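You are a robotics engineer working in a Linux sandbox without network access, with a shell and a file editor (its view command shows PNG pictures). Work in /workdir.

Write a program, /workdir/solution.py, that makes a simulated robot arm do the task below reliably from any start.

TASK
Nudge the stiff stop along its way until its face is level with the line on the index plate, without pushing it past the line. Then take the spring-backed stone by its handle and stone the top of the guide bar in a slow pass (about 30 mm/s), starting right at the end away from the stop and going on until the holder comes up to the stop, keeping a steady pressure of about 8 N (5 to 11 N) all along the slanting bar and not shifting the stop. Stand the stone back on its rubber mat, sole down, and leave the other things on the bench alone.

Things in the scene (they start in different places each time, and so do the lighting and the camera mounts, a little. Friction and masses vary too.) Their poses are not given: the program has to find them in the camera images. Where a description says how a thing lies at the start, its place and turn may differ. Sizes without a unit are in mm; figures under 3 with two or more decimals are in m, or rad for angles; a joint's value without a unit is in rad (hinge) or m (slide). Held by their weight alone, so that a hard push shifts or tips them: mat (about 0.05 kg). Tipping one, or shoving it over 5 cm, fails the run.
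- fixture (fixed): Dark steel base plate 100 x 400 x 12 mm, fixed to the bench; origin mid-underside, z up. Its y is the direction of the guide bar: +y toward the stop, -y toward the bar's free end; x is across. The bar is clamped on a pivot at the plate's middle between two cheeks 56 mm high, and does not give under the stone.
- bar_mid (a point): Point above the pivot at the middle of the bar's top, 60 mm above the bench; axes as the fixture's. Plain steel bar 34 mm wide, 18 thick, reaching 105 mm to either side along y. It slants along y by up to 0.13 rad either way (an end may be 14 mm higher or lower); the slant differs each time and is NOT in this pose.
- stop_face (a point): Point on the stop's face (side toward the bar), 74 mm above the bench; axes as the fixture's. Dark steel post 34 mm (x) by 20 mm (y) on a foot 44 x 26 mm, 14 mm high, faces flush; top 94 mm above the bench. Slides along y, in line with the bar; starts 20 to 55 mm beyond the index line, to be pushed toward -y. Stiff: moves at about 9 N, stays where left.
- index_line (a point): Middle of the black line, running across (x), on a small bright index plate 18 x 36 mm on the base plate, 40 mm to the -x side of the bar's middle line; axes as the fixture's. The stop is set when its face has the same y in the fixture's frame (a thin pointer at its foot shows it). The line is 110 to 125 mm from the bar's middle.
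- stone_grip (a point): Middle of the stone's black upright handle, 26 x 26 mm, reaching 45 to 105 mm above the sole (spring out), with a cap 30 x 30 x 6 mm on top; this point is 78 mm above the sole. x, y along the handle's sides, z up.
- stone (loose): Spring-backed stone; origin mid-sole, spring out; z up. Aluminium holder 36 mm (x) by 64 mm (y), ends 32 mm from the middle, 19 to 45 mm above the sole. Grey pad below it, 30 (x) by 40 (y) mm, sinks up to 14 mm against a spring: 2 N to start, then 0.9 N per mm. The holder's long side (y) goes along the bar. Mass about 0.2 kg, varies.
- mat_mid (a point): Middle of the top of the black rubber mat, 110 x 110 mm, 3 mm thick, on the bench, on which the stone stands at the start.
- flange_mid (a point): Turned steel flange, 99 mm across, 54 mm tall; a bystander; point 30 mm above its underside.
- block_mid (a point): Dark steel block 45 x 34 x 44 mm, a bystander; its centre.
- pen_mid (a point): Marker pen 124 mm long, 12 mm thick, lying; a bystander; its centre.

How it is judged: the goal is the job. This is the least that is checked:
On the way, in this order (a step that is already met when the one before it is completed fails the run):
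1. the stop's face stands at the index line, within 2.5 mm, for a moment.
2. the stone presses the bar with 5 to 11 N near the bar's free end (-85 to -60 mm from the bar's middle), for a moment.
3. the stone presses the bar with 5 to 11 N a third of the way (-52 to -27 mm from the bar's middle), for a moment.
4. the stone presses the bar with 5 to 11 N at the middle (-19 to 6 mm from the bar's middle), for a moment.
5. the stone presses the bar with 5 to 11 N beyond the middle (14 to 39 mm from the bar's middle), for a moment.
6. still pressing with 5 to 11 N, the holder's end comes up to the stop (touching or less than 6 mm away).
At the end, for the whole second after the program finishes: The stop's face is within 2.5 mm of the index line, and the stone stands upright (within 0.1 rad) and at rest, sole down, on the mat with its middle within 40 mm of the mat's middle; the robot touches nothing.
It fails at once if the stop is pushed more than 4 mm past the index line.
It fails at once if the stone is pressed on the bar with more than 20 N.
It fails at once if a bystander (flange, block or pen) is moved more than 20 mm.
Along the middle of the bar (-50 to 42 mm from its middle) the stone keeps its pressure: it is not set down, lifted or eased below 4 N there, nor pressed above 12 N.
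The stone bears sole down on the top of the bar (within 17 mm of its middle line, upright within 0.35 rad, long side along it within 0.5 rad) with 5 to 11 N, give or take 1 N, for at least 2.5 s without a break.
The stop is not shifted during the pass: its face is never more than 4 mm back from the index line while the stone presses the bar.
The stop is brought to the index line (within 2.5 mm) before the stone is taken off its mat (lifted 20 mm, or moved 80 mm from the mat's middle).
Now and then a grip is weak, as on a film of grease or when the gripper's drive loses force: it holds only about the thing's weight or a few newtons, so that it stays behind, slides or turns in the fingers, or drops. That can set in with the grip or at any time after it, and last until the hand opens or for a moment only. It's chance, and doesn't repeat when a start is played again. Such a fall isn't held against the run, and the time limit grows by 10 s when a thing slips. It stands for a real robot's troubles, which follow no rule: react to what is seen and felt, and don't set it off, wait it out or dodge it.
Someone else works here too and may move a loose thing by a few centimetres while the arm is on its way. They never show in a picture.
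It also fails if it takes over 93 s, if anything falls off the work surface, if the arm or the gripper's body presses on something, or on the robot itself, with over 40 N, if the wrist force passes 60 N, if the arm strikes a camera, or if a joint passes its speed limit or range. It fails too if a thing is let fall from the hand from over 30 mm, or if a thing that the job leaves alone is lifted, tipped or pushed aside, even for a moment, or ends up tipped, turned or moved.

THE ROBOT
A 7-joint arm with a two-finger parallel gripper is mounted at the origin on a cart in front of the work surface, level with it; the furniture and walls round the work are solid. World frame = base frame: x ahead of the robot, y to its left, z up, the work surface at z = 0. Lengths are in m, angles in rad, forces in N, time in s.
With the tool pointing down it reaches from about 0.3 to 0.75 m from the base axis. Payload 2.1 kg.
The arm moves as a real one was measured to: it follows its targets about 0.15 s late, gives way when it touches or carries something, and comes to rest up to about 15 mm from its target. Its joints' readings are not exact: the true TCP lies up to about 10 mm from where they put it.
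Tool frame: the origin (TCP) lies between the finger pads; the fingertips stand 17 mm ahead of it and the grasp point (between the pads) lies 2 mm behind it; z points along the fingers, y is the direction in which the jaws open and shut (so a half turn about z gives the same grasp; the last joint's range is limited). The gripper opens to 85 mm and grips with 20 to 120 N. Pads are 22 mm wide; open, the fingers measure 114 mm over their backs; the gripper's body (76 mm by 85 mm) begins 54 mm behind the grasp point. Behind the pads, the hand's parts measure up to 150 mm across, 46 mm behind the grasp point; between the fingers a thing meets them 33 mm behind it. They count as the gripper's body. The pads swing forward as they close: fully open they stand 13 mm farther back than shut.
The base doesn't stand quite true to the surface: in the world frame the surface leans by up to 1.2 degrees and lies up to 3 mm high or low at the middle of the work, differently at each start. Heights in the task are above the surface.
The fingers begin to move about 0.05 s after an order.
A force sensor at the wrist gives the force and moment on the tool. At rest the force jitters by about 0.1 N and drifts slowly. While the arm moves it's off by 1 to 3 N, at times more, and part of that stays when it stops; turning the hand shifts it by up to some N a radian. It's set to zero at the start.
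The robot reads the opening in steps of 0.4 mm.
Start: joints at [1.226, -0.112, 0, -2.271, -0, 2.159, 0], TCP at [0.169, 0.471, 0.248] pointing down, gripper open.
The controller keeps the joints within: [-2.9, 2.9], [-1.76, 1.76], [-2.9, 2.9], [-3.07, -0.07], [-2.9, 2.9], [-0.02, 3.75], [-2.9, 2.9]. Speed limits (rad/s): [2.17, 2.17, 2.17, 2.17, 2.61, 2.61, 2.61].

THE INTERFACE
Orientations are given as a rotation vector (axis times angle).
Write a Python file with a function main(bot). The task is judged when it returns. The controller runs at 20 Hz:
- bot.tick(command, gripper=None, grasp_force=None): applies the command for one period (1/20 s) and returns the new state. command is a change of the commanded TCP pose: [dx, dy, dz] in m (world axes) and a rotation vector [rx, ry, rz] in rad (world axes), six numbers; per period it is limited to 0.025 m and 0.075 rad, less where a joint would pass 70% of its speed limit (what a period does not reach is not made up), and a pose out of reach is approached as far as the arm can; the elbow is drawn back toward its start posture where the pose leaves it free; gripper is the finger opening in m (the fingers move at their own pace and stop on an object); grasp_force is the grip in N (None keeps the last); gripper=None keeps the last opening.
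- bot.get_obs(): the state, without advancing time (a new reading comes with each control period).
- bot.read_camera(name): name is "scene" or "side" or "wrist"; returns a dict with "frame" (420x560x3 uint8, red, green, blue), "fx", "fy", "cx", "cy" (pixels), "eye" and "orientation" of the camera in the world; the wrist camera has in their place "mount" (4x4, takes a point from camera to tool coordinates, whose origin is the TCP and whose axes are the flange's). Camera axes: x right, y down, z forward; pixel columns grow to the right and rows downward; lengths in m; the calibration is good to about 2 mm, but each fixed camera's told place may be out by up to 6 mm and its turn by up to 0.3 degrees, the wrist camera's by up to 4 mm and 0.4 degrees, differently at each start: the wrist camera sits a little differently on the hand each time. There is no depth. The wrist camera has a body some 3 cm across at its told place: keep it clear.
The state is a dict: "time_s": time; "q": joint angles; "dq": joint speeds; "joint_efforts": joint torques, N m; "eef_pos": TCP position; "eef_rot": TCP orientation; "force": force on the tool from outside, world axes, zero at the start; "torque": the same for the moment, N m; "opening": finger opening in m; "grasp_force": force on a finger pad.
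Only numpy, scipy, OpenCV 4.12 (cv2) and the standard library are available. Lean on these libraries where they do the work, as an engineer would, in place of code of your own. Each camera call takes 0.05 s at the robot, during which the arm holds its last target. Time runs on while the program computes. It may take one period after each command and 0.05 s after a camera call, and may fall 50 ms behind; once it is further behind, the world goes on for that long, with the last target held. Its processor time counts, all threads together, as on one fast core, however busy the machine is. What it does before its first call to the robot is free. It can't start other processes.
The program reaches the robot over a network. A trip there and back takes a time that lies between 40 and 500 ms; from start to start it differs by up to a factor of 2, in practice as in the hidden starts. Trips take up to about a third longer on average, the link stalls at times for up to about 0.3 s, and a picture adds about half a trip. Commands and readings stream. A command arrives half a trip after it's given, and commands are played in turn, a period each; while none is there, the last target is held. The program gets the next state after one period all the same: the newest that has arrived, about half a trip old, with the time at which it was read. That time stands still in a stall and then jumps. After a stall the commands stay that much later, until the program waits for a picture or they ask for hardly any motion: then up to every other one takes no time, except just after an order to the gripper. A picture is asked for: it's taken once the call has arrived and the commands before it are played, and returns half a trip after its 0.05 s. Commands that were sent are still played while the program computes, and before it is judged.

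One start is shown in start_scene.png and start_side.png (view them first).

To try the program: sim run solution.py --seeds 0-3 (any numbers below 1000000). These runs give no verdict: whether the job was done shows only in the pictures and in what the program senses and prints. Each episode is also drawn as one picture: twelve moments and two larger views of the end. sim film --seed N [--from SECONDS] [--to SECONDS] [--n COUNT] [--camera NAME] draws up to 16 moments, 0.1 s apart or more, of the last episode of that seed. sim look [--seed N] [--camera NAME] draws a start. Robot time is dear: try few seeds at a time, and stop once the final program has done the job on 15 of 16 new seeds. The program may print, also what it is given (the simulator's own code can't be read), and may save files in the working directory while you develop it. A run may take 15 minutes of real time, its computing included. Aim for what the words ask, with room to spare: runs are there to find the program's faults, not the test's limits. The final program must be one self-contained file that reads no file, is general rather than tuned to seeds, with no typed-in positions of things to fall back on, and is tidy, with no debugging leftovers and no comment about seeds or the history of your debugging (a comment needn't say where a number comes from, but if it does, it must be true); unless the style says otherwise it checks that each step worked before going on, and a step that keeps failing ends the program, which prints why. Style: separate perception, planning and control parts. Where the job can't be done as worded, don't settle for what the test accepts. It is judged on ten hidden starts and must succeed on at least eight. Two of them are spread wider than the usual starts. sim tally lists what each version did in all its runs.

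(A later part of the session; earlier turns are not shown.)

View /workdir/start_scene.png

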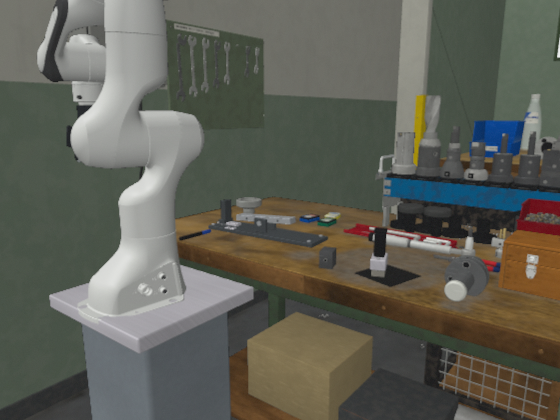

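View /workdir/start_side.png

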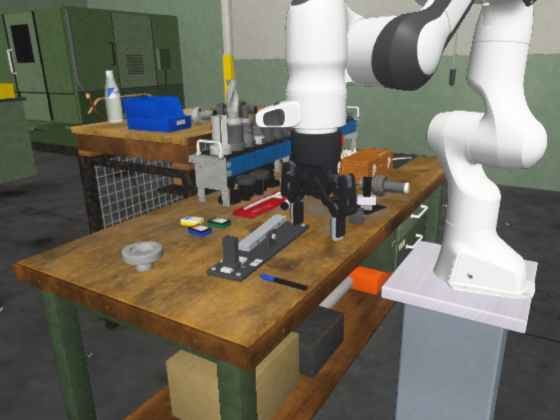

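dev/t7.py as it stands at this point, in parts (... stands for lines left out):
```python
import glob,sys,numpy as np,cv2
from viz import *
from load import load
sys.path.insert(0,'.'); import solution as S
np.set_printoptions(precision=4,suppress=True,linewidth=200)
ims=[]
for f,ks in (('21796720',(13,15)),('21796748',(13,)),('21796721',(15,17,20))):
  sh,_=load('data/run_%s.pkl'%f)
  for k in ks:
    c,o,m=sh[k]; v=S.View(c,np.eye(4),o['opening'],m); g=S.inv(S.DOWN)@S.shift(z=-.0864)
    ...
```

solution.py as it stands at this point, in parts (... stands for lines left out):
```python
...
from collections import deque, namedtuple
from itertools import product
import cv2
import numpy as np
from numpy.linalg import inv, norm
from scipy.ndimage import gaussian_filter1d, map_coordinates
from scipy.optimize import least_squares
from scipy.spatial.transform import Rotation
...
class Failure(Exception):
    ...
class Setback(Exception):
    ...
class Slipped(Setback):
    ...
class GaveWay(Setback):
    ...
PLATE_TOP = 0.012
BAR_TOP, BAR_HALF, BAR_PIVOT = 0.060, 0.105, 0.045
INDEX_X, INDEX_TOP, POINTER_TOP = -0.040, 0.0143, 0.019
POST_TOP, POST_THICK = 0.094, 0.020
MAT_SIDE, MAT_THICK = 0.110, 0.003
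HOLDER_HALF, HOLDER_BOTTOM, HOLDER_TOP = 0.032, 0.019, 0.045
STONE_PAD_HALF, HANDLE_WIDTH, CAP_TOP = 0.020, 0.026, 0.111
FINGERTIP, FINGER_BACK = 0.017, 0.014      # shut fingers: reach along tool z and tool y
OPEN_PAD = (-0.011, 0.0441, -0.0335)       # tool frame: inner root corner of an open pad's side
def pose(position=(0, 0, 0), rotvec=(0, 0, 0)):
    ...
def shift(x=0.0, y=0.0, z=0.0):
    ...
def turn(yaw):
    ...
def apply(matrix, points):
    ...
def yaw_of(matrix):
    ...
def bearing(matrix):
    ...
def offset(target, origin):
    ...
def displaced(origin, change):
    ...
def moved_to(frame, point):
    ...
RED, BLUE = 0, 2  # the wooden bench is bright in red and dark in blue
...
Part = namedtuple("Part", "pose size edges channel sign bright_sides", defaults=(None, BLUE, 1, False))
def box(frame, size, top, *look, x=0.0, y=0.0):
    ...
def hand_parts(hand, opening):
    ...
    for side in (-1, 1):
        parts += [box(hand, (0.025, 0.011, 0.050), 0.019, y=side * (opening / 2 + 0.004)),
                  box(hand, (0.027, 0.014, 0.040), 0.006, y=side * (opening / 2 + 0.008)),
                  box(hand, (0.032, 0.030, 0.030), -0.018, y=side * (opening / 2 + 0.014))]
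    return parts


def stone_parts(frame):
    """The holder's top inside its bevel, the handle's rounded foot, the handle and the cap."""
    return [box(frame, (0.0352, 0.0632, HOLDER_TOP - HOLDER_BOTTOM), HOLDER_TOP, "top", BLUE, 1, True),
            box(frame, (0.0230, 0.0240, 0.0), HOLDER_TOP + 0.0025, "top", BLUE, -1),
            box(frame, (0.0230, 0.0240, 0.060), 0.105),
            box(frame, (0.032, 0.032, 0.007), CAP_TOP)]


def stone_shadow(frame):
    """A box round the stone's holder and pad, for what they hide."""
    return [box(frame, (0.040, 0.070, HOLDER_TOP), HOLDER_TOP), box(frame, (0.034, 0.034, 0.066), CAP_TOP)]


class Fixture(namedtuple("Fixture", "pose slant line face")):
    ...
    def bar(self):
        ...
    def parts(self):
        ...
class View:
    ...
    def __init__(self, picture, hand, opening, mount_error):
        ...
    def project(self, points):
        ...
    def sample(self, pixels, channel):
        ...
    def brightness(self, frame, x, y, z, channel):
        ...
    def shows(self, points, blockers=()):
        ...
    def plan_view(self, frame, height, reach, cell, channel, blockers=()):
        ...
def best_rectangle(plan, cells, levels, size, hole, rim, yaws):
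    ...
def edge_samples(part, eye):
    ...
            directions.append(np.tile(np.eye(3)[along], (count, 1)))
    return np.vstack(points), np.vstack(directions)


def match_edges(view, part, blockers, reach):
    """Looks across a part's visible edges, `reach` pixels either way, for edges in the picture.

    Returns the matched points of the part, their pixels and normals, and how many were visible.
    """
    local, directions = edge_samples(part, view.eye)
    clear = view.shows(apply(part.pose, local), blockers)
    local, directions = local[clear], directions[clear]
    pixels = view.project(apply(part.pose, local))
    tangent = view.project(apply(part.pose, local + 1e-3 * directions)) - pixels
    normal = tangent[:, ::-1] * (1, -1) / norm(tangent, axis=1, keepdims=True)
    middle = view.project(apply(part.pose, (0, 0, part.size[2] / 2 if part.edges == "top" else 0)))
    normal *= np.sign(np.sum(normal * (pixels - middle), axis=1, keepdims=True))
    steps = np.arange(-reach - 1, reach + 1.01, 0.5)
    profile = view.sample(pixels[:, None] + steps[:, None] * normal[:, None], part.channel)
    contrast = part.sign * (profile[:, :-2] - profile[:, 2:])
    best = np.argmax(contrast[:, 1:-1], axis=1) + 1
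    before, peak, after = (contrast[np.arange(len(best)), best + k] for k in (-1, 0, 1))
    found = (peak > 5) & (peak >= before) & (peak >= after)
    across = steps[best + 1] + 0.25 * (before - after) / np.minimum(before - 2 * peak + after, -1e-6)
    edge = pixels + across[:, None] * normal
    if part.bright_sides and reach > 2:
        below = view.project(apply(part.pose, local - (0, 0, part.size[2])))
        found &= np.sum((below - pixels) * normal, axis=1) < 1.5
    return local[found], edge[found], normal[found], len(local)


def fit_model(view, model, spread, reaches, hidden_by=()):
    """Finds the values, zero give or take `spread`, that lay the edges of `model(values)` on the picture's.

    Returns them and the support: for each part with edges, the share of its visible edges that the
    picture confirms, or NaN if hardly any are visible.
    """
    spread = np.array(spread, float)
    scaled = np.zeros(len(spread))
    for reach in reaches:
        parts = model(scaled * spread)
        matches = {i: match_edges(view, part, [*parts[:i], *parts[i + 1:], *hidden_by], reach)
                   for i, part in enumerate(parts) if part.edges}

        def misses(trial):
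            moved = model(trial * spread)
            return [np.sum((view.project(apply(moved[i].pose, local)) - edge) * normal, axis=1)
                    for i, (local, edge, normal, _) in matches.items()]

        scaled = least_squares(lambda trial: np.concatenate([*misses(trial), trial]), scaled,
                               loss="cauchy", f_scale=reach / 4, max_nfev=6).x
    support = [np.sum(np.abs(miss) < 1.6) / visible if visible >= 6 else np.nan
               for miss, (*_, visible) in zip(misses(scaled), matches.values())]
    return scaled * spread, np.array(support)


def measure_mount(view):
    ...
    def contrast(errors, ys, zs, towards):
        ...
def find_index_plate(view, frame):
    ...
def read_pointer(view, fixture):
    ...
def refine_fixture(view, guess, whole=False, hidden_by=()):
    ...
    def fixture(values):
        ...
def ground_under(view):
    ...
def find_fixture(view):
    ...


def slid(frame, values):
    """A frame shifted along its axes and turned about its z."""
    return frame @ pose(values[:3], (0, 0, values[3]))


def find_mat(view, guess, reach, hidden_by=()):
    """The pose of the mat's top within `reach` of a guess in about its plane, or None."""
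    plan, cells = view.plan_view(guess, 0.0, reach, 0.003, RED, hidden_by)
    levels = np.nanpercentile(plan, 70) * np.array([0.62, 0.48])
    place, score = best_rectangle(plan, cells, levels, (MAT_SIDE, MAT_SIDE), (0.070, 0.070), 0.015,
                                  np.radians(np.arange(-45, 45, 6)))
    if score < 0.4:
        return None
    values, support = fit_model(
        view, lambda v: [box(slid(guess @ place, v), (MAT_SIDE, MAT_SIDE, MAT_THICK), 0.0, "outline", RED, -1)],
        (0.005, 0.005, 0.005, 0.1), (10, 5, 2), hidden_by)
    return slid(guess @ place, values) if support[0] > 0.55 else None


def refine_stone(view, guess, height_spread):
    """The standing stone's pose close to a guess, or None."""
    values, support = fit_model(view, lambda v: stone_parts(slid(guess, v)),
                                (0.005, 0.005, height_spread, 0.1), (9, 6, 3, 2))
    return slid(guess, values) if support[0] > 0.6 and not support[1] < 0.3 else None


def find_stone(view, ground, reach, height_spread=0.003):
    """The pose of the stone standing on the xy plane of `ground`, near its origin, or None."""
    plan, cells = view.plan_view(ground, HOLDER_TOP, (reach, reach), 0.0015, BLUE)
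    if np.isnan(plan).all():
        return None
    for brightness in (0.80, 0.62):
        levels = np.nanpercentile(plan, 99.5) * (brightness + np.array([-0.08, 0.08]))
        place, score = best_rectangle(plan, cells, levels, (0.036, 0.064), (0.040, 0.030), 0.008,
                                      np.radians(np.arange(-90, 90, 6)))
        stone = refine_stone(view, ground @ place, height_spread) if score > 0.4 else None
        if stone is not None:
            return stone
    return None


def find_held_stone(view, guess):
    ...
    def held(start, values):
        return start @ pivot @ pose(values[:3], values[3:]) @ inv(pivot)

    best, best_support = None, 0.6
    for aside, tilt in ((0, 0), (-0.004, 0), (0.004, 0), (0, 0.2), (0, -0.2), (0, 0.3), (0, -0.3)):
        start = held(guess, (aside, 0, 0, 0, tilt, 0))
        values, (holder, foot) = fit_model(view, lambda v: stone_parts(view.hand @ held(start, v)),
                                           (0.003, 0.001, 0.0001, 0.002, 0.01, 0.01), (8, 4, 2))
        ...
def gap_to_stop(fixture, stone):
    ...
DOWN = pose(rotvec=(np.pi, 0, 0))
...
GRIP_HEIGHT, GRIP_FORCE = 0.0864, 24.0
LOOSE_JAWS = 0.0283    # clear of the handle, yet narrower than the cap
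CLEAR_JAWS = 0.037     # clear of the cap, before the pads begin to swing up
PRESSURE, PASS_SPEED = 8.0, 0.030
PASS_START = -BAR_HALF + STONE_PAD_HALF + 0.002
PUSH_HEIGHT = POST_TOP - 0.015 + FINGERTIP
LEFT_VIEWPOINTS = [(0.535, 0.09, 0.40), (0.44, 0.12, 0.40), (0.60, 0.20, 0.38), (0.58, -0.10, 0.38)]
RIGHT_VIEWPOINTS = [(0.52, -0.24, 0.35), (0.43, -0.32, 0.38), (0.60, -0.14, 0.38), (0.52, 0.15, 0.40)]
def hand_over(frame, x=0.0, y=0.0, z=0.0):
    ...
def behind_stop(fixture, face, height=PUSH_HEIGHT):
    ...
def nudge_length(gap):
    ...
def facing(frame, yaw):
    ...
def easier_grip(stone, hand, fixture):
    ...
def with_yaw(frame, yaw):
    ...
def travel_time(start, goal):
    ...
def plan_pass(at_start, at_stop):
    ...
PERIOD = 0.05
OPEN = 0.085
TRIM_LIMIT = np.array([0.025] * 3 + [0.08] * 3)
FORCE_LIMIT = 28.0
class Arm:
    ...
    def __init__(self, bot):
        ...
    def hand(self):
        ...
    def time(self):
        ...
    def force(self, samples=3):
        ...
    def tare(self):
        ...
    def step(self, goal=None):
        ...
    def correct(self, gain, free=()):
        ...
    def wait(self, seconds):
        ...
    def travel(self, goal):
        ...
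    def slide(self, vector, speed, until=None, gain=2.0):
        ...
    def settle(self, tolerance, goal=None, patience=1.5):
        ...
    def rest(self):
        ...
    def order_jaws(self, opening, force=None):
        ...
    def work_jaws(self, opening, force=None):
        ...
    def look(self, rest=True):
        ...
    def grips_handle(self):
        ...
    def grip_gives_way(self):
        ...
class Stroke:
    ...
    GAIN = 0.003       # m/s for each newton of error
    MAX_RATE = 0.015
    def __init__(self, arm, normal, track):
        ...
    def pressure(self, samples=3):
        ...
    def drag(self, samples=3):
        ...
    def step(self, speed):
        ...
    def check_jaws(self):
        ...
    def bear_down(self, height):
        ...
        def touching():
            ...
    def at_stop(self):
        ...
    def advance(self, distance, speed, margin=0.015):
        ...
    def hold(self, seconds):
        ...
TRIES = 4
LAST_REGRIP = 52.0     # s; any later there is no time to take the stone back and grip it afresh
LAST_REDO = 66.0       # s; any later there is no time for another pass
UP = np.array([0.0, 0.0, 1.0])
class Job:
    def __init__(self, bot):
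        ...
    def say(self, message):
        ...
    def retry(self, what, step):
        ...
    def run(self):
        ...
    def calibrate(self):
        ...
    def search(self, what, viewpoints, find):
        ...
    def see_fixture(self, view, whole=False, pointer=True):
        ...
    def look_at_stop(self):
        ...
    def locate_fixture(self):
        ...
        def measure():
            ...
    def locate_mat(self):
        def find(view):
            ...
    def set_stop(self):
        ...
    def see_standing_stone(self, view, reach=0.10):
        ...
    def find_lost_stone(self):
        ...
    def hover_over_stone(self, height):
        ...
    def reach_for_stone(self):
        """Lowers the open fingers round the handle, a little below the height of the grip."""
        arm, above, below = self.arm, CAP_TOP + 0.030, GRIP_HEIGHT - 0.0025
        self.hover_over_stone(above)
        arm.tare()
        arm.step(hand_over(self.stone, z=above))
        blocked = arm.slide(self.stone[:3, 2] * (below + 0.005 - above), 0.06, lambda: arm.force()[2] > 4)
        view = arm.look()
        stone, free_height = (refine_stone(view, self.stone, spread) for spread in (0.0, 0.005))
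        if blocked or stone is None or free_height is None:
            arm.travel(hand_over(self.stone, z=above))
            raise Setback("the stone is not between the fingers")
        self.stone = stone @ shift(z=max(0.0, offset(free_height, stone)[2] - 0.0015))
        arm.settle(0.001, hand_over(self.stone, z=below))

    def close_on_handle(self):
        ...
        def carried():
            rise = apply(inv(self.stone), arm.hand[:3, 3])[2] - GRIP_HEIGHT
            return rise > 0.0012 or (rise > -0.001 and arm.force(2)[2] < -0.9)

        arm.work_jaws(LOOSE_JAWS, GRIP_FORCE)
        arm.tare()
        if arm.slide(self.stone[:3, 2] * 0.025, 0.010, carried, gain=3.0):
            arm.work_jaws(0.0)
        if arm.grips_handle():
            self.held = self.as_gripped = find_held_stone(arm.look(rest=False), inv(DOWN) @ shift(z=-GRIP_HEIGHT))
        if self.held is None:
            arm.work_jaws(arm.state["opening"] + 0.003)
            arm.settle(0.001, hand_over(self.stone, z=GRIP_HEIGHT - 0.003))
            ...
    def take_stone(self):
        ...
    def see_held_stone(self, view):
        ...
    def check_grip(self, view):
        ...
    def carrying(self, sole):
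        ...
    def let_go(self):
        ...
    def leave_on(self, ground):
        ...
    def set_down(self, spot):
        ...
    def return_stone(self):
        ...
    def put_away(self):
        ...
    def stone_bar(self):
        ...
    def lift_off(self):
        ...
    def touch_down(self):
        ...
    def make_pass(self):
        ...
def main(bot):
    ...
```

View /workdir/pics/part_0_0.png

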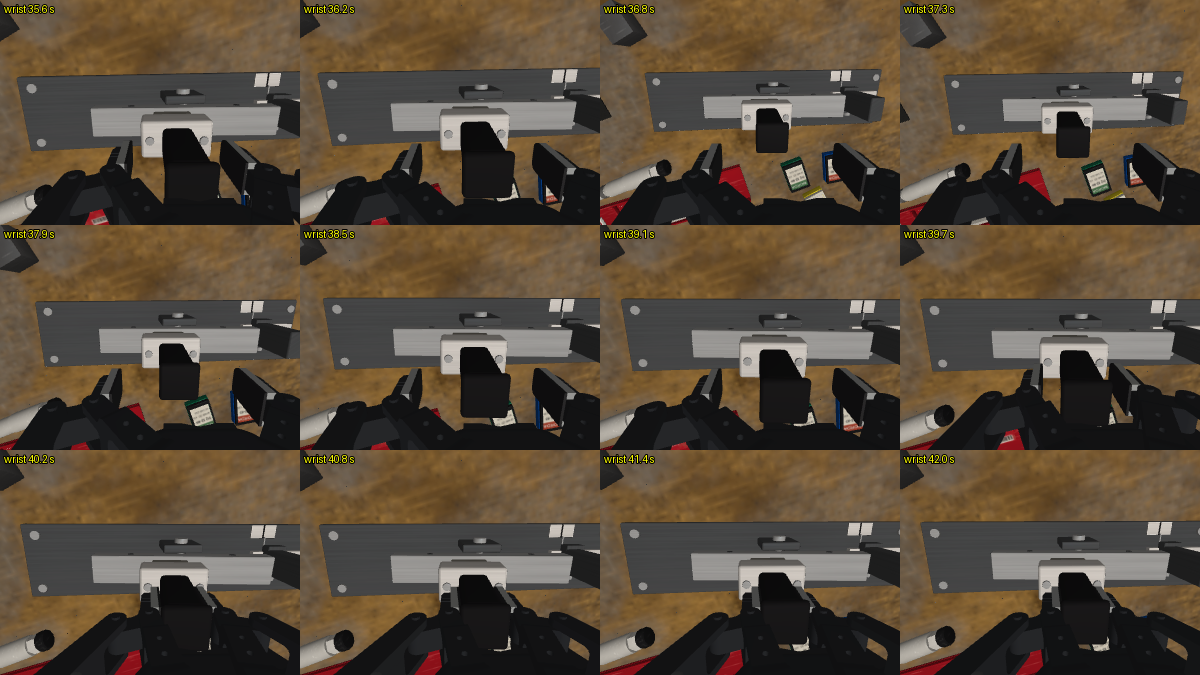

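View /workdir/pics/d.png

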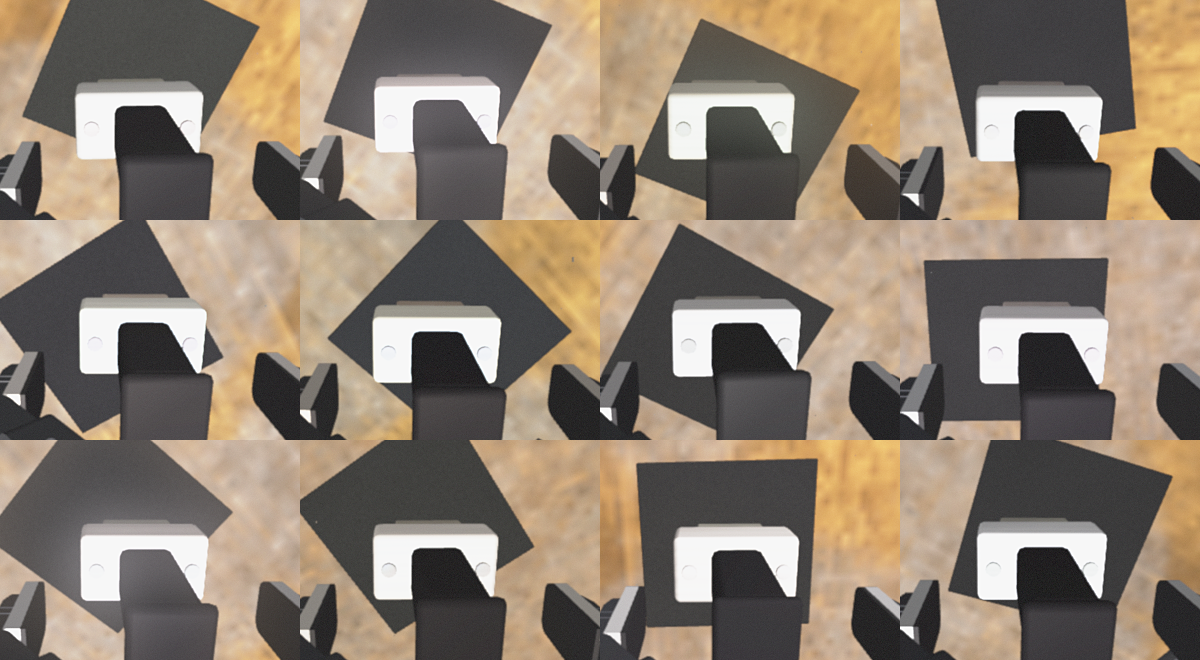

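```bash
cd /workdir; python3 - <<'E'
s=open('solution.py').read()
def rep(a,b):
    global s
    assert s.count(a)==1,(s.count(a),a); s=s.replace(a,b)
def between(a,b,new):
    global s
    i=s.index(a); j=s.index(b,i); s=s[:i]+new+s[j:]
between("def stone_parts","def stone_shadow",'''def stone_parts(frame, glare=0.0):
    """The holder's top inside its bevel, the handle's rounded foot, the handle and the cap.

    Glare makes the bright top seem to spread by that much, outward and into the handle.
    """
    def spread(width, length, by):
        return frame @ np.diag([1 + 2 * by / width, 1 + 2 * by / length, 1, 1])

    top, foot = (0.0352, 0.0632), (0.0232, 0.0240)
    return [box(spread(*top, glare), (*top, HOLDER_TOP - HOLDER_BOTTOM), HOLDER_TOP, "top", BLUE, 1, True),
            box(spread(*foot, -glare), (*foot, 0.0), HOLDER_TOP + 0.0025, "top", BLUE, -1),
            box(spread(*foot, -glare), (*foot, 0.060), 0.105),
            box(frame, (0.032, 0.032, 0.007), CAP_TOP)]


''')
between("def find_mat","def find_stone",'''def find_mat(view, guess, reach, hidden_by=()):
    """The pose of the mat's top within `reach` of a guess in about its plane, or None."""
    def model(frame, values):
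        return [box(slid(frame, values), (MAT_SIDE, MAT_SIDE, MAT_THICK), 0.0, "outline", RED, -1)]

    plan, cells = view.plan_view(guess, 0.0, reach, 0.003, RED, hidden_by)
    if np.isnan(plan).all():
        return None
    for darkness in (0.55, 0.70, 0.82):
        levels = np.nanpercentile(plan, 70) * (darkness + np.array([0.06, -0.06]))
        place, score = best_rectangle(plan, cells, levels, (MAT_SIDE, MAT_SIDE), (0.070, 0.070), 0.015,
                                      np.radians(np.arange(-45, 45, 6)))
        if score > 0.4:
            values, (outline,) = fit_model(view, lambda v: model(guess @ place, v), (0.005, 0.005, 0.005, 0.1),
                                           (10, 5, 2), hidden_by)
            if outline > 0.6:
                return slid(guess @ place, values)
    return None


def refine_stone(view, guess, height_spread):
    """The standing stone's pose close to a guess, or None. From overhead the cap hides the foot."""
    values, (holder, foot) = fit_model(view, lambda v: stone_parts(slid(guess, v), v[4]),
                                       (0.005, 0.005, height_spread, 0.1, 0.0002), (9, 6, 3, 2))
    return slid(guess, values) if holder > 0.6 and (np.isnan(foot) or foot > 0.3) else None


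''')
rep("for brightness in (0.80, 0.62):","for brightness in (0.80, 0.62, 0.91):")
rep("pose(values[:3], values[3:]) @ inv(pivot)","pose(values[:3], values[3:6]) @ inv(pivot)")
rep("stone_parts(view.hand @ held(start, v)),","stone_parts(view.hand @ held(start, v), v[6]),")
rep("(0.003, 0.001, 0.0001, 0.002, 0.01, 0.01), (8, 4, 2))","(0.003, 0.001, 0.0001, 0.002, 0.01, 0.01, 0.0002), (8, 4, 2))")
rep("GRIP_HEIGHT - 0.0025","GRIP_HEIGHT - 0.003")
rep("        self.stone = stone @ shift(z=max(0.0, offset(free_height, stone)[2] - 0.0015))\n","        # The support gives the better height, unless the holder itself looks clearly higher.\n        self.stone = stone @ shift(z=max(0.0, offset(free_height, stone)[2] - 0.0025))\n")
open('solution.py','w').write(s)
E
OMP_NUM_THREADS=1 python3 dev/t8.py
```

```text
218446790 ['dz 0.7']
218446794 ['dz 0.9', 'bright FAIL low', 'cold [ 0.   1.5 -0.4  0.2 -0.4  0.  -0.1 -0.2]']
218446800 ['dz 1.6']
218447388 ['dz 1.2']
218683393 ['dz 2.5', 'bright FAIL bar', 'cold [ 0.  -4.8 -0.2  0.2 -0.2 -0.2 -2.1 -0.2]']
218683762 ['dz 1.7', 'bright [-0.4 13.5 -1.   0.2 -0.7  1.   2.  -0.1]']
218684242 ['dz 2.2', 'bright [ 0.  -0.5 -0.4  0.3 -0.6 -0.4  0.5 -0.1]']
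218685219 ['dz 0.8', 'bright [-0.4 15.3 -0.1  0.2  0.2  0.3  1.5 -0.4]']
218854416 ['dz 0.1', 'bright [-0.1 10.7 -0.9  0.9 -0.6 -1.   2.5 -0.2]']
218865804 ['dz -0.2', 'bright [-1.1 -3.2 -0.1 -0.4  0.1  0.9  1.4 -0.3]']
218875659 ['dz 0.6', 'bright FAIL low', 'cold FAIL low']
218880548 ['dz 1.6', 'bright [-0.4 -2.3 -0.4  0.  -0.7  1.   0.7 -0.1]']
219218236 ['dz 0.8', 'bright FAIL held']
```

```bash
cd /workdir; python3 - <<'E'
s=open('solution.py').read()
i=s.index("    if part.bright_sides and reach > 2:"); j=s.index("def fit_model")
s=s[:i]+'''    expected = np.ones(len(local), bool)
    if part.bright_sides:  # where a side shows, its edge with the top may be faint, and its lower edge misleads
        below = view.project(apply(part.pose, local - (0, 0, part.size[2])))
        expected = np.sum((below - pixels) * normal, axis=1) < 1.5
        found &= expected | (reach <= 2)
    return local[found], edge[found], normal[found], np.sum(expected | found)


'''+s[j:]
s=s.replace("their pixels and normals, and how many were visible.","their pixels and normals, and how many should show.")
open('solution.py','w').write(s)
E
OMP_NUM_THREADS=1 python3 dev/t8.py; python3 -m pyflakes solution.py 2>&1 | head; awk 'length>120{print FILENAME": "FNR}' solution.py; sed -n '/^# Planning/,$p' solution.py
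```

```text
218446790 ['dz 0.7']
218446794 ['dz 0.9', 'bright [-0.4 13.8 -1.2  0.3 -1.   0.1  2.5 -0.3]', 'cold [ 0.   2.6 -0.4  0.2 -0.4  0.  -0.2 -0.1]']
218446800 ['dz 1.7']
218447388 ['dz 1.3']
218683393 ['dz 2.4', 'bright [ -0.6 -25.3  -0.2   0.4  -1.   -0.2   2.1  -0.3]', 'cold [ 0.  -3.9 -0.3  0.2 -0.2 -0.2 -2.1 -0.2]']
218683762 ['dz 1.7', 'bright [-0.4 12.5 -1.   0.4 -0.9  1.   1.9 -0.3]']
218684242 ['dz 2.2', 'bright [ 0.  -0.4 -0.4  0.3 -0.6 -0.4  0.5 -0.1]']
218685219 ['dz 0.8', 'bright [-0.4 17.9 -0.1  0.2  0.2  0.2  1.5 -0.4]']
218854416 ['dz 0.1', 'bright [-0.1 11.8 -0.9  0.9 -0.6 -1.   2.3 -0.3]']
218865804 ['dz -0.2', 'bright [-1.1 -2.3 -0.1 -0.4  0.1  0.9  1.1 -0.3]']
218875659 ['dz 1.5', 'bright [ 0.  -7.5 -1.8 -0.3 -1.6 -0.3  2.  -0.1]']
218880548 ['dz 1.7', 'bright [-0.4 -2.7 -0.4 -0.1 -0.5  0.9  1.5 -0.1]']
219218236 ['dz 0.9', 'bright [-0.6 -3.7 -0.   0.   0.4  0.5  0.6 -0.2]']
# Planning
# ======================================================================================

DOWN = pose(rotvec=(np.pi, 0, 0))
# The finger links close in just behind the pads and would pinch the stone's cap, so the handle is
# gripped lightly and as high as it can be: with the cap resting on the roots of the pads.
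GRIP_HEIGHT, GRIP_FORCE = 0.0864, 24.0
LOOSE_JAWS = 0.0283    # clear of the handle, yet narrower than the cap
CLEAR_JAWS = 0.037     # clear of the cap, before the pads begin to swing up
PRESSURE, PASS_SPEED = 8.0, 0.030
PASS_START = -BAR_HALF + STONE_PAD_HALF + 0.002
PUSH_HEIGHT = POST_TOP - 0.015 + FINGERTIP
LEFT_VIEWPOINTS = [(0.535, 0.09, 0.40), (0.44, 0.12, 0.40), (0.60, 0.20, 0.38), (0.58, -0.10, 0.38)]
RIGHT_VIEWPOINTS = [(0.52, -0.24, 0.35), (0.43, -0.32, 0.38), (0.60, -0.14, 0.38), (0.52, 0.15, 0.40)]


def hand_over(frame, x=0.0, y=0.0, z=0.0):
    """The hand pointing down a frame's z with its jaws along y; the camera is on the -x side."""
    return frame @ shift(x, y, z) @ DOWN


def behind_stop(fixture, face, height=PUSH_HEIGHT):
    """Where the shut fingers touch the back of the stop when its face is at the given y."""
    return hand_over(fixture.pose, 0, face + POST_THICK + FINGER_BACK, height)


def nudge_length(gap):
    """Short of what is left, so that the stop creeps up to the line from one side."""
    return float(np.clip(0.7 * gap, 0.0007, 0.012))


def facing(frame, yaw):
    """The frame or its half turn, whichever lies nearer to a yaw."""
    return max((frame, frame @ turn(np.pi)), key=lambda f: np.cos(yaw_of(f) - yaw))


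def easier_grip(stone, hand, fixture):
    """Of the stone's two grips, the one that takes less turning now and at the bar."""
    return facing(stone, np.mean([yaw_of(hand), yaw_of(fixture.pose), bearing(stone)]))


def with_yaw(frame, yaw):
    return frame @ turn(yaw - yaw_of(frame))


def travel_time(start, goal):
    """Long enough for gentle speeds; the last joint makes the hand's turn and undoes the base's."""
    path = offset(goal, start)
    swing = bearing(goal) - bearing(start)
    length, angle = norm(path[:3]), max(norm(path[3:]), abs(path[5] - swing))
    return max(length / 0.28, 2.0 * np.sqrt(length), angle / 0.85, 0.2)


def plan_pass(at_start, at_stop):
    """The sole's starting frame, y along its track, and the length of the pass.

    The joint readings err differently from place to place, so each end of the track is taken from
    the fixture as it was seen with the hand at that end.
    """
    start = at_start.bar @ shift(y=PASS_START)
    end = at_stop.bar @ shift(y=gap_to_stop(at_stop, at_stop.bar) / np.cos(at_stop.slant))
    track = end[:3, 3] - start[:3, 3]
    return start, track / norm(track), norm(track)


# ======================================================================================
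# Control
# ======================================================================================

PERIOD = 0.05
OPEN = 0.085
TRIM_LIMIT = np.array([0.025] * 3 + [0.08] * 3)
FORCE_LIMIT = 28.0


class Arm:
    """Drives the hand to a goal pose. The command is the goal plus a trim for friction and load."""

    def __init__(self, bot):
        self.bot = bot
        self.state = bot.get_obs()
        self.fresh = True
        self.command = self.goal = self.hand
        self.trim = np.zeros(6)
        self.jaw_order = (None, None)
        self.forces = deque([np.array(self.state["force"])], maxlen=6)
        self.pad_forces = deque([0.0], maxlen=3)
        self.zero = np.zeros(3)
        self.mount_error = np.zeros(3)

    @property
    def hand(self):
        return pose(self.state["eef_pos"], self.state["eef_rot"])

    @property
    def time(self):
        return self.state["time_s"]

    def force(self, samples=3):
        return np.mean(list(self.forces)[-samples:], axis=0) - self.zero

    def tare(self):
        self.zero = self.zero + self.force(4)

    def step(self, goal=None):
        """One control period. `fresh` tells whether it brought a new reading."""
        if goal is not None:
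            self.goal = goal
        change = offset(displaced(self.goal, self.trim), self.command)
        change[:3] /= max(1, norm(change[:3]) / 0.024)
        change[3:] /= max(1, norm(change[3:]) / 0.065)
        before = self.time
        self.state = self.bot.tick(change, *self.jaw_order)
        self.jaw_order = (None, None)
        self.command = displaced(self.command, change)
        self.fresh = self.time > before
        if self.fresh:
            self.forces.append(np.array(self.state["force"]))
            self.pad_forces.append(self.state["grasp_force"])

    def correct(self, gain, free=()):
        """Works the pose error into the trim, except along the `free` directions; returns the error."""
        error = offset(self.goal, self.hand)
        for direction in free:
            error[:3] -= direction * (direction @ error[:3])
        if self.fresh:
            self.trim = np.clip(self.trim + gain * PERIOD * error, -TRIM_LIMIT, TRIM_LIMIT)
        return error

    def wait(self, seconds):
        for _ in range(round(seconds / PERIOD)):
            self.step()

    def travel(self, goal):
        """A smooth move through free space, during which the trim fades."""
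        start, path, trim = self.goal, offset(goal, self.goal), self.trim
        count = round(travel_time(start, goal) / PERIOD)
        for u in np.arange(1, count + 1) / count:
            share = u * u * (3 - 2 * u)
            self.trim = (1 - share) * trim
            self.step(displaced(start, share * path))
            if norm(self.force()) > FORCE_LIMIT:
                self.step(self.hand)
                raise Failure("the hand ran into something")

    def slide(self, vector, speed, until=None, gain=2.0):
        """A straight move at a steady speed, held on its line. True if `until` cut it short."""
        length = norm(vector)
        count = int(length / speed / PERIOD) + 1
        for _ in range(count):
            self.step(shift(*vector / count) @ self.goal)
            self.correct(gain, [vector / length])
            if until and self.fresh and until():
                return True
        return False

    def settle(self, tolerance, goal=None, patience=1.5):
        """Trims the command until the hand is at the goal."""
        self.step(goal)
        self.wait(0.2)
        for _ in range(round(patience / PERIOD)):
            error = self.correct(3.0)
            self.step()
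            if norm(error[:3]) < tolerance and norm(error[3:]) < 0.015 + 3 * tolerance:
                break

    def rest(self):
        """Waits until the hand is still; the elbow may go on drifting."""
        recent = deque(maxlen=3)
        self.wait(0.1)
        for _ in range(30):
            self.step()
            if self.fresh:
                recent.append(self.hand)
                motion = offset(recent[-1], recent[0])
                if len(recent) == 3 and norm(motion[:3]) < 0.0004 and norm(motion[3:]) < 0.002:
                    return

    def order_jaws(self, opening, force=None):
        self.jaw_order = (opening, force)

    def work_jaws(self, opening, force=None):
        """Orders the jaws and waits until they stop."""
        self.order_jaws(opening, force)
        self.wait(0.25)
        recent = deque(maxlen=4)
        for _ in range(40):
            self.step()
            if self.fresh:
                recent.append(self.state["opening"])
            if len(recent) == 4 and np.ptp(recent) < 0.0005:
                return

    def look(self, rest=True):
        if rest:
            self.rest()
        picture = self.bot.read_camera("wrist")
        self.state = self.bot.get_obs()
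        return View(picture, self.hand, self.state["opening"], self.mount_error)

    def grips_handle(self):
        return abs(self.state["opening"] - HANDLE_WIDTH) < 0.0012 and self.state["grasp_force"] > GRIP_FORCE / 2

    def grip_gives_way(self):
        """Whether the pads have lost their force while the stone bears on something."""
        prised_open = self.state["opening"] > HANDLE_WIDTH + 0.001
        pad_force = self.pad_forces[-1] if prised_open else max(self.pad_forces)
        return pad_force < GRIP_FORCE / 3 and self.force(2)[2] > 1.2


class Stroke:
    """Slides the held stone along a track, moving it along the normal to keep the pressure."""

    GAIN = 0.003       # m/s for each newton of error
    MAX_RATE = 0.015

    def __init__(self, arm, normal, track):
        self.arm, self.normal, self.track = arm, normal, track
        self.across_normal = track - normal * (normal @ track)
        self.across_normal /= norm(self.across_normal)
        self.pressures, self.drags = [], []

    def pressure(self, samples=3):
        return self.arm.force(samples) @ self.normal

    def drag(self, samples=3):
        return -self.arm.force(samples) @ self.across_normal

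    def step(self, speed):
        arm = self.arm
        rate = np.clip(self.GAIN * (self.pressure(1) - PRESSURE), -self.MAX_RATE, self.MAX_RATE) * arm.fresh
        arm.step(shift(*PERIOD * (speed * self.track + rate * self.normal)) @ arm.goal)
        if speed:
            arm.correct(1.2, [self.normal, self.across_normal])
        if self.pressure() > 14:
            raise Setback("the pressure ran too high")
        self.check_jaws()

    def check_jaws(self):
        if self.arm.grip_gives_way():
            raise GaveWay("the grip gave way under the pressure")

    def bear_down(self, height):
        """Lowers the stone onto the bar, about `height` below, and builds up the pressure."""
        def touching():
            self.check_jaws()
            return self.pressure(2) > 3.0

        if not self.arm.slide(-self.normal * (height + 0.025), 0.018, touching):
            raise Setback("the stone did not meet the bar")
        for _ in range(80):
            self.step(0.0)
            if abs(self.pressure(4) - PRESSURE) < 0.7:
                return
        raise Setback("the pressure did not build up")

    def at_stop(self):
        """Whether the holder is felt to touch the stop, by a drag well above the pass's own."""
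        return len(self.drags) > 40 and self.drag() > np.median(self.drags) + 2.0

    def advance(self, distance, speed, margin=0.015):
        """Strokes on by a distance; within its last `margin`, touching the stop ends the move."""
        count = int(distance / speed / PERIOD) + 1
        for done in range(1, count + 1):
            self.step(distance / count / PERIOD)
            self.pressures.append(self.pressure())
            self.drags.append(self.drag())
            if len(self.pressures) > 10 and max(self.pressures[-10:]) < 3:
                raise Setback("the pressure was lost")
            if distance * (1 - done / count) < margin and self.at_stop():
                return

    def hold(self, seconds):
        for _ in range(round(seconds / PERIOD)):
            self.step(0.0)


# ======================================================================================
# The job
# ======================================================================================

TRIES = 4
LAST_REGRIP = 52.0     # s; any later there is no time to take the stone back and grip it afresh
LAST_REDO = 66.0       # s; any later there is no time for another pass
UP = np.array([0.0, 0.0, 1.0])


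class Job:
    def __init__(self, bot):
        self.arm = Arm(bot)
        self.fixture = None    # as last seen
        self.at_stop = None    # the fixture as seen with the hand at the stop
        self.mat = None
        self.stone = None      # where the stone last stood, or was last in the hand
        self.held = None       # the stone's pose in the tool frame while it is held
        self.as_gripped = None

    def say(self, message):
        print(f"{self.arm.time:5.1f} s  {message}")

    def retry(self, what, step):
        for _ in range(TRIES):
            try:
                return step()
            except Setback as setback:
                self.say(f"setback: {setback}")
                reason = setback
        raise Failure(f"could not {what}: {reason}")

    def run(self):
        self.retry("calibrate the wrist camera", self.calibrate)
        self.locate_fixture()
        self.set_stop()
        self.locate_mat()
        flaw = self.retry("stone the bar", self.stone_bar)
        self.retry("stand the stone on its mat", self.put_away)
        if flaw:
            raise Failure(f"{flaw}, and there was no time for another pass")
        self.say("done")

    # ----- finding things -----

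    def calibrate(self):
        error = measure_mount(self.arm.look())
        if error is None:
            self.arm.travel(shift(z=0.03) @ turn(-0.15) @ self.arm.goal)
            raise Setback("the finger pads do not show")
        self.arm.mount_error = error

    def search(self, what, viewpoints, find):
        for viewpoint in viewpoints:
            self.arm.travel(hand_over(np.eye(4), *viewpoint))
            view = self.arm.look()
            found = find(view)
            if found is not None:
                return found, view
        raise Failure(f"{what} is not to be seen")

    def see_fixture(self, view, whole=False, pointer=True):
        """Updates the fixture's pose and, with `pointer`, the stop's place."""
        hidden_by = () if self.held is None else stone_shadow(view.hand @ self.held)
        fixture = refine_fixture(view, self.fixture, whole, hidden_by)
        if fixture is None:
            raise Setback("the picture does not match the fixture")
        face = read_pointer(view, fixture) if pointer else fixture.face
        if face is None:
            raise Setback("the stop's pointer does not show")
        self.fixture = fixture._replace(face=face)

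    def look_at_stop(self):
        """Returns how far the stop's face stands beyond the line."""
        self.retry("see the stop", lambda: self.see_fixture(self.arm.look()))
        return self.fixture.face - self.fixture.line

    def locate_fixture(self):
        self.fixture, _ = self.search("the fixture", LEFT_VIEWPOINTS, find_fixture)
        self.arm.order_jaws(0.0, 60.0)
        places = iter([(0.0, 0.05, 0.24), (-0.02, 0.09, 0.26), (0.02, 0.07, 0.28), (0.0, 0.11, 0.30)])

        def measure():
            self.arm.travel(hand_over(self.fixture.pose, *next(places)))
            self.see_fixture(self.arm.look(), whole=True)

        self.retry("measure the fixture", measure)
        self.say(f"bar slants {self.fixture.slant:+.3f} rad, "
                 f"stop is {1e3 * (self.fixture.face - self.fixture.line):.1f} mm beyond the line")

    def locate_mat(self):
        def find(view):
            return find_mat(view, moved_to(self.fixture.pose, ground_under(view)[:3, 3]), (0.24, 0.39))

        self.mat, view = self.search("the mat", RIGHT_VIEWPOINTS, find)
        stone = find_stone(view, self.mat, 0.11)
        self.stone = self.mat if stone is None else stone

    # ----- the stop -----

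    def set_stop(self):
        arm, clearance, above = self.arm, 0.010, POST_TOP + FINGERTIP + 0.024
        arm.travel(behind_stop(self.fixture, self.fixture.face + clearance, above))
        self.look_at_stop()
        arm.tare()
        arm.step(behind_stop(self.fixture, self.fixture.face + clearance, above))
        if arm.slide(self.fixture.pose[:3, 2] * (PUSH_HEIGHT - above), 0.05, lambda: arm.force()[2] > 6):
            arm.travel(shift(z=0.04) @ arm.hand)
            raise Failure("the fingers cannot get down behind the stop")
        arm.settle(0.003)

        # The arm gives way under the push, so the first stroke leaves the stop well short.
        ahead = -self.fixture.pose[:3, 1]
        stroke = ahead @ offset(behind_stop(self.fixture, self.fixture.line + 0.002), arm.goal)[:3]
        speed = 0.025
        for _ in range(16):
            if arm.slide(ahead * stroke, speed, lambda: norm(arm.force()) > 24, gain=0.0):
                break
            arm.wait(0.15)
            gap = self.look_at_stop()
            if gap < 0.0006:
                break
            stroke, speed = nudge_length(gap), 0.015
        self.at_stop = self.fixture

        arm.travel(behind_stop(self.fixture, self.fixture.face + clearance))
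        arm.travel(behind_stop(self.fixture, self.fixture.face + clearance, above + 0.01))
        gap = self.look_at_stop()
        self.say(f"stop is {1e3 * gap:+.1f} mm from the line")
        if abs(gap) > 0.002:
            raise Failure("the stop could not be brought to the line")
        arm.order_jaws(OPEN)

    # ----- taking and leaving the stone -----

    def see_standing_stone(self, view, reach=0.10):
        """The stone near where it was last known to be: on the mat, the bench or the fixture."""
        place = self.stone[:3, 3]
        mat = find_mat(view, self.mat, (0.13, 0.13)) if norm(place[:2] - self.mat[:2, 3]) < 0.13 else None
        if mat is not None:
            self.mat = mat
            stone = find_stone(view, moved_to(mat, place), reach, height_spread=0.0)
            if stone is not None:
                return stone
        stone = refine_stone(view, self.stone, height_spread=0.003)
        grounds = (self.fixture.pose, self.fixture.bar, self.fixture.pose @ shift(z=PLATE_TOP))
        for ground in sorted(grounds, key=lambda g: abs(apply(inv(g), place)[2])):
            if stone is None:
                stone = find_stone(view, moved_to(ground, place), reach)
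        return stone

    def find_lost_stone(self):
        """Looks from higher up, where the stone was lost and along the way it was carried."""
        for place in (self.stone[:3, 3], self.mat[:3, 3], self.fixture.bar[:3, 3]):
            ground = moved_to(self.fixture.pose, place)
            self.arm.travel(shift(z=max(0.0, 0.22 - self.arm.goal[2, 3])) @ self.arm.goal)
            self.arm.travel(hand_over(ground, x=0.03, z=0.28))
            self.stone = ground
            stone = self.see_standing_stone(self.arm.look(), reach=0.16)
            if stone is not None:
                self.stone = stone
                return
        raise Failure("the stone is not standing anywhere in sight")

    def hover_over_stone(self, height):
        """Brings the open hand over the stone, following it if it has been moved."""
        arm = self.arm
        for _ in range(TRIES):
            self.stone = easier_grip(self.stone, arm.goal, self.fixture)
            arm.travel(hand_over(self.stone, z=height))
            stone = self.see_standing_stone(arm.look())
            if stone is None:
                self.find_lost_stone()
                continue
            stone = facing(stone, yaw_of(self.stone))
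            change, self.stone = offset(stone, self.stone), stone
            if norm(change[:3]) < 0.015 and norm(change[3:]) < 0.12:
                return
            self.say("the stone is not where it was expected")
        raise Setback("the stone does not keep still")

    def reach_for_stone(self):
        """Lowers the open fingers round the handle, a little below the height of the grip."""
        arm, above, below = self.arm, CAP_TOP + 0.030, GRIP_HEIGHT - 0.003
        self.hover_over_stone(above)
        arm.tare()
        arm.step(hand_over(self.stone, z=above))
        blocked = arm.slide(self.stone[:3, 2] * (below + 0.005 - above), 0.06, lambda: arm.force()[2] > 4)
        view = arm.look()
        stone, free_height = (refine_stone(view, self.stone, spread) for spread in (0.0, 0.005))
        if blocked or stone is None or free_height is None:
            arm.travel(hand_over(self.stone, z=above))
            raise Setback("the stone is not between the fingers")
        # The support gives the better height, unless the holder itself looks clearly higher.
        self.stone = stone @ shift(z=max(0.0, offset(free_height, stone)[2] - 0.0025))
        arm.settle(0.001, hand_over(self.stone, z=below))

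    def close_on_handle(self):
        """Closes loosely, rises until the pads are felt to carry the cap, and only then grips."""
        arm = self.arm

        def carried():
            rise = apply(inv(self.stone), arm.hand[:3, 3])[2] - GRIP_HEIGHT
            return rise > 0.0012 or (rise > -0.001 and arm.force(2)[2] < -0.9)

        arm.work_jaws(LOOSE_JAWS, GRIP_FORCE)
        arm.tare()
        if arm.slide(self.stone[:3, 2] * 0.025, 0.010, carried, gain=3.0):
            arm.work_jaws(0.0)
        if arm.grips_handle():
            self.held = self.as_gripped = find_held_stone(arm.look(rest=False), inv(DOWN) @ shift(z=-GRIP_HEIGHT))
        if self.held is None:
            arm.work_jaws(arm.state["opening"] + 0.003)
            arm.settle(0.001, hand_over(self.stone, z=GRIP_HEIGHT - 0.003))
            self.let_go()
            raise Setback("the fingers did not get a firm hold of the handle")

    def take_stone(self):
        arm = self.arm
        self.reach_for_stone()
        self.close_on_handle()
        self.say(f"stone gripped with {arm.state['grasp_force']:.0f} N")
        arm.travel(shift(z=0.08) @ arm.goal)
        try:
            self.check_grip(arm.look())
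        except Slipped:
            self.set_down(self.stone)
            raise

    def see_held_stone(self, view):
        """Updates where the stone is in the fingers; False if it does not show there."""
        if self.arm.state["opening"] < HANDLE_WIDTH / 2:
            self.stone, self.held = self.arm.hand @ self.held, None
            self.arm.work_jaws(OPEN)
            self.find_lost_stone()
            raise Setback("the stone fell from the fingers")
        held = find_held_stone(view, self.held)
        if held is not None:
            self.held = held
        return held is not None

    def check_grip(self, view):
        """Asks for a fresh grip, while there is time, if this one is weak or the stone has moved."""
        arm, seen = self.arm, self.see_held_stone(view)
        moved = norm(apply(self.held - self.as_gripped, (0, 0, HOLDER_TOP)))
        if (not seen or moved > 0.005 or not arm.grips_handle()) and arm.time < LAST_REGRIP:
            raise Slipped(f"unsound grip: {arm.state['grasp_force']:.0f} N, "
                          + (f"stone moved {1e3 * moved:.1f} mm" if seen else "stone far out of place"))

    def carrying(self, sole):
        """The hand's pose that puts the held stone's sole at a frame."""
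        return sole @ inv(self.held)

    def let_go(self):
        """Opens in two stages, so that the pads are clear of the cap before they swing up, and rises."""
        self.arm.work_jaws(CLEAR_JAWS)
        self.arm.work_jaws(OPEN)
        self.held = None
        self.arm.travel(self.arm.hand @ shift(z=-0.075))

    def leave_on(self, ground):
        """Lets go of the stone where it bears on a surface, and notes its place."""
        stone = self.arm.hand @ self.held
        self.stone = with_yaw(moved_to(ground, stone[:3, 3]), yaw_of(stone))
        self.let_go()

    def set_down(self, spot):
        """Presses the stone lightly onto its support, so that its spring lifts the cap off the pads."""
        arm, height = self.arm, 0.025
        arm.travel(self.carrying(spot @ shift(z=height)))
        arm.rest()
        arm.tare()
        if not arm.slide(-UP * (height + 0.025), 0.018, lambda: arm.force(2)[2] > 3.5 or arm.grip_gives_way()):
            arm.travel(shift(z=0.08) @ arm.goal)
            raise Failure("nothing bears the stone where it should stand")
        self.leave_on(spot)

    def return_stone(self):
        """Carries the stone from wherever it is to the middle of the mat."""
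        arm, yaw = self.arm, yaw_of(self.fixture.pose)
        arm.travel(shift(z=max(0.0, 0.19 - arm.goal[2, 3])) @ arm.goal)
        for aside, height in ((0.05, 0.21), (0.08, 0.30)):
            arm.travel(hand_over(with_yaw(self.mat, yaw), x=aside, z=height))
            view = arm.look()
            self.see_held_stone(view)
            mat = find_mat(view, self.mat, (0.16, 0.16), stone_shadow(view.hand @ self.held))
            if mat is not None:
                self.mat = mat
                return self.set_down(with_yaw(mat, yaw))
        raise Failure("the mat is no longer to be seen")

    def put_away(self):
        if self.held is None:
            self.take_stone()
        self.return_stone()
        stone = self.see_standing_stone(self.arm.look())
        if stone is None:
            self.find_lost_stone()
            raise Setback("the stone is not standing where it was left")
        self.stone = stone
        miss = norm(offset(stone, self.mat)[:2])
        self.say(f"stone stands {1e3 * miss:.0f} mm from the mat's middle")
        if miss > 0.028:
            raise Setback("the stone is off the mat's middle")

    # ----- stoning -----

    def stone_bar(self):
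        """One try at the pass. Returns what was wrong with it if there is no time for another."""
        if self.held is None:
            self.retry("take the stone", self.take_stone)
        try:
            flaw = self.make_pass()
            if flaw and self.arm.time < LAST_REDO:
                raise Setback(flaw)
        except GaveWay:
            self.arm.goal = shift(z=-0.003) @ self.arm.hand
            self.leave_on(self.fixture.bar)
            raise
        except Setback as setback:
            if self.held is not None:
                self.lift_off()
            if isinstance(setback, Slipped):
                self.return_stone()
            raise
        self.lift_off()
        return flaw

    def lift_off(self):
        self.arm.travel(shift(*0.045 * UP - 0.012 * self.fixture.pose[:3, 1]) @ self.arm.goal)

    def touch_down(self):
        """Presses the stone onto the bar's free end; returns the stroke and how far it has to go."""
        arm, height = self.arm, 0.026
        arm.travel(self.carrying(self.fixture.bar @ shift(y=PASS_START, z=0.050)))
        arm.travel(self.carrying(self.fixture.bar @ shift(y=PASS_START, z=height)))
        view = arm.look()
        self.check_grip(view)
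        self.see_fixture(view, pointer=False)
        start, track, length = plan_pass(self.fixture, self.at_stop)
        arm.wait(0.2)
        arm.tare()
        arm.step(self.carrying(start @ shift(z=height)))
        stroke = Stroke(arm, start[:3, 2], track)
        stroke.bear_down(height)
        self.check_grip(arm.look(rest=False))
        return stroke, length

    def make_pass(self):
        """Strokes up to the stop, closing the last gap by sight. Returns any flaw in the pass."""
        stroke, length = self.touch_down()
        stroke.advance(length - 0.001, PASS_SPEED)
        for _ in range(5):
            stroke.hold(0.3)
            view = self.arm.look(rest=False)
            self.see_held_stone(view)
            self.see_fixture(view)
            gap = gap_to_stop(self.fixture, view.hand @ self.held)
            if gap < 0.0015 or (gap < 0.003 and stroke.at_stop()):
                break
            stroke.advance(gap, 0.015)
        low, high = min(stroke.pressures), max(stroke.pressures)
        stop_error = self.fixture.face - self.fixture.line
        self.say(f"pass made at {low:.1f} to {high:.1f} N, holder {1e3 * gap:.1f} mm from the stop, "
                 f"stop {1e3 * stop_error:+.1f} mm from the line")
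        if abs(stop_error) > 0.0025:
            self.lift_off()
            self.return_stone()
            raise Failure("the stop was shifted during the pass")
        if low < 5 or high > 11:
            return "the pressure left its range"
        return "the holder did not come up to the stop" if gap > 0.004 else None


def main(bot):
    job = Job(bot)
    try:
        job.run()
    except Failure as failure:
        job.say(f"stopped: {failure}")
```

```bash
cd /workdir; python3 - <<'E'
s=open('solution.py').read()
s=s.replace("LEFT_VIEWPOINTS = ","# Hand positions from which the bench is searched, tried in turn.\nLEFT_VIEWPOINTS = ").replace("LEFT_VIEWPOINTS","FIXTURE_VIEWPOINTS").replace("RIGHT_VIEWPOINTS","MAT_VIEWPOINTS")
s=s.replace("def at_stop(self)","def feels_stop(self)").replace("self.at_stop()","self.feels_stop()").replace("stroke.at_stop()","stroke.feels_stop()")
a=s.index("        self.fixture = None    #"); b=s.index("    def say(")
s=s[:a]+'''        self.fixture = None          # as last seen
        self.fixture_at_stop = None  # as seen with the hand at the stop
        self.mat = None
        self.stone = None            # where the stone last stood, or was last in the hand
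        self.held = None             # the stone's pose in the tool frame while it is held
        self.as_gripped = None       # the same, just after the fingers closed

'''+s[b:]
s=s.replace("self.at_stop","self.fixture_at_stop").replace("across_normal","tangent")
s=s.replace('''    GAIN = 0.003       # m/s for each newton of error
    MAX_RATE = 0.015
''','''    GAIN = 0.003       # m/s for each newton of error
    MAX_RATE = 0.015   # m/s
''')
s=s.replace('''    def locate_mat(self):
''','''    def locate_mat(self):
        """Finds the mat, and the stone on it; if that does not show from here, the next look is at the mat."""
''')
s=s.replace('''class Job:
''','''class Job:
    """The steps in order. Each checks its result; a setback is tried again, a failure ends the job."""

''')
open('solution.py','w').write(s)
E
awk 'length>120{print FILENAME": "FNR}' solution.py; python3 -c "import solution"; sim run solution.py --seeds 100-107
```

```text
seed 100: ran (48.23 s, 0.86 s of it while the program computed)
  peaks (forces smoothed over 0.04 s; joint_speed as a share of its limit): {'wrist_N': 9.85, 'joint_speed': 0.48}
  printed:
      4.7 s  bar slants +0.030 rad, stop is 41.4 mm beyond the line
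     15.0 s  stop is +0.3 mm from the line
     24.2 s  stone gripped with 24 N
     38.6 s  pass made at 7.4 to 8.9 N, holder 1.5 mm from the stop, stop +0.4 mm from the line
     46.8 s  stone stands 2 mm from the mat's middle
     46.8 s  done
seed 101: ran (47.58 s, 0.83 s of it while the program computed)
  peaks (forces smoothed over 0.04 s; joint_speed as a share of its limit): {'wrist_N': 9.72, 'joint_speed': 0.46}
  printed:
      5.4 s  bar slants -0.010 rad, stop is 51.8 mm beyond the line
     16.3 s  stop is +0.1 mm from the line
     25.5 s  stone gripped with 24 N
     38.0 s  pass made at 6.6 to 9.4 N, holder 1.3 mm from the stop, stop -0.1 mm from the line
     46.2 s  stone stands 1 mm from the mat's middle
     46.2 s  done
seed 102: ran (48.67 s, 1.02 s of it while the program computed)
  peaks (forces smoothed over 0.04 s; joint_speed as a share of its limit): {'wrist_N': 9.8, 'joint_speed': 0.37}
  printed:
      4.9 s  bar slants +0.071 rad, stop is 41.3 mm beyond the line
     15.3 s  stop is +0.2 mm from the line
     25.3 s  stone gripped with 24 N
     38.3 s  pass made at 7.1 to 8.5 N, holder 0.6 mm from the stop, stop +0.4 mm from the line
     47.3 s  stone stands 1 mm from the mat's middle
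     47.3 s  done
seed 103: ran (66.18 s, 1.18 s of it while the program computed)
  peaks (forces smoothed over 0.04 s; joint_speed as a share of its limit): {'wrist_N': 9.81, 'joint_speed': 0.46}
  printed:
      4.6 s  bar slants -0.015 rad, stop is 30.1 mm beyond the line
     14.4 s  stop is +0.4 mm from the line
     18.8 s  the stone is not where it was expected
     27.6 s  setback: the fingers did not get a firm hold of the handle
     37.5 s  setback: the fingers did not get a firm hold of the handle
     43.1 s  stone gripped with 25 N
     56.5 s  pass made at 6.9 to 9.2 N, holder 0.7 mm from the stop, stop +0.6 mm from the line
     64.8 s  stone stands 1 mm from the mat's middle
     64.8 s  done
seed 104: ran (49.22 s, 0.96 s of it while the program computed)
  peaks (forces smoothed over 0.04 s; joint_speed as a share of its limit): {'wrist_N': 9.72, 'joint_speed': 0.34}
  printed:
      4.8 s  bar slants +0.068 rad, stop is 27.0 mm beyond the line
     14.8 s  stop is +0.5 mm from the line
     24.9 s  stone gripped with 24 N
     38.6 s  pass made at 7.4 to 9.1 N, holder 0.5 mm from the stop, stop +0.6 mm from the line
     47.8 s  stone stands 1 mm from the mat's middle
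     47.8 s  done
seed 105: ran (50.79 s, 0.73 s of it while the program computed)
  peaks (forces smoothed over 0.04 s; joint_speed as a share of its limit): {'wrist_N': 9.82, 'joint_speed': 0.4}
  printed:
      5.0 s  bar slants -0.072 rad, stop is 46.2 mm beyond the line
     15.9 s  stop is +0.5 mm from the line
     25.8 s  stone gripped with 25 N
     39.8 s  pass made at 7.3 to 8.6 N, holder 0.9 mm from the stop, stop +0.5 mm from the line
     49.4 s  stone stands 2 mm from the mat's middle
     49.4 s  done
seed 106: ran (49.31 s, 0.97 s of it while the program computed)
  peaks (forces smoothed over 0.04 s; joint_speed as a share of its limit): {'wrist_N': 9.81, 'joint_speed': 0.53}
  printed:
      5.3 s  bar slants +0.121 rad, stop is 51.9 mm beyond the line
     16.1 s  stop is -0.0 mm from the line
     25.4 s  stone gripped with 24 N
     39.4 s  pass made at 7.2 to 8.7 N, holder 0.1 mm from the stop, stop +0.1 mm from the line
     47.9 s  stone stands 1 mm from the mat's middle
     47.9 s  done
seed 107: ran (49.27 s, 0.93 s of it while the program computed)
  peaks (forces smoothed over 0.04 s; joint_speed as a share of its limit): {'wrist_N': 9.71, 'joint_speed': 0.53}
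  printed:
      4.9 s  bar slants -0.114 rad, stop is 41.5 mm beyond the line
     15.1 s  stop is -0.1 mm from the line
     24.6 s  stone gripped with 24 N
     39.2 s  pass made at 6.7 to 8.5 N, holder 0.9 mm from the stop, stop +0.1 mm from the line
     47.9 s  stone stands 1 mm from the mat's middle
     47.9 s  done
seed 100 drawn, picture: /workdir/pics/film_39_100.png
seed 101 drawn, picture: /workdir/pics/film_39_101.png
seed 102 drawn, picture: /workdir/pics/film_39_102.png
seed 103 drawn, picture: /workdir/pics/film_39_103.png
seed 104 drawn, picture: /workdir/pics/film_39_104.png
seed 105 drawn, picture: /workdir/pics/film_39_105.png
seed 106 drawn, picture: /workdir/pics/film_39_106.png
seed 107 drawn, picture: /workdir/pics/film_39_107.png
8 run
```

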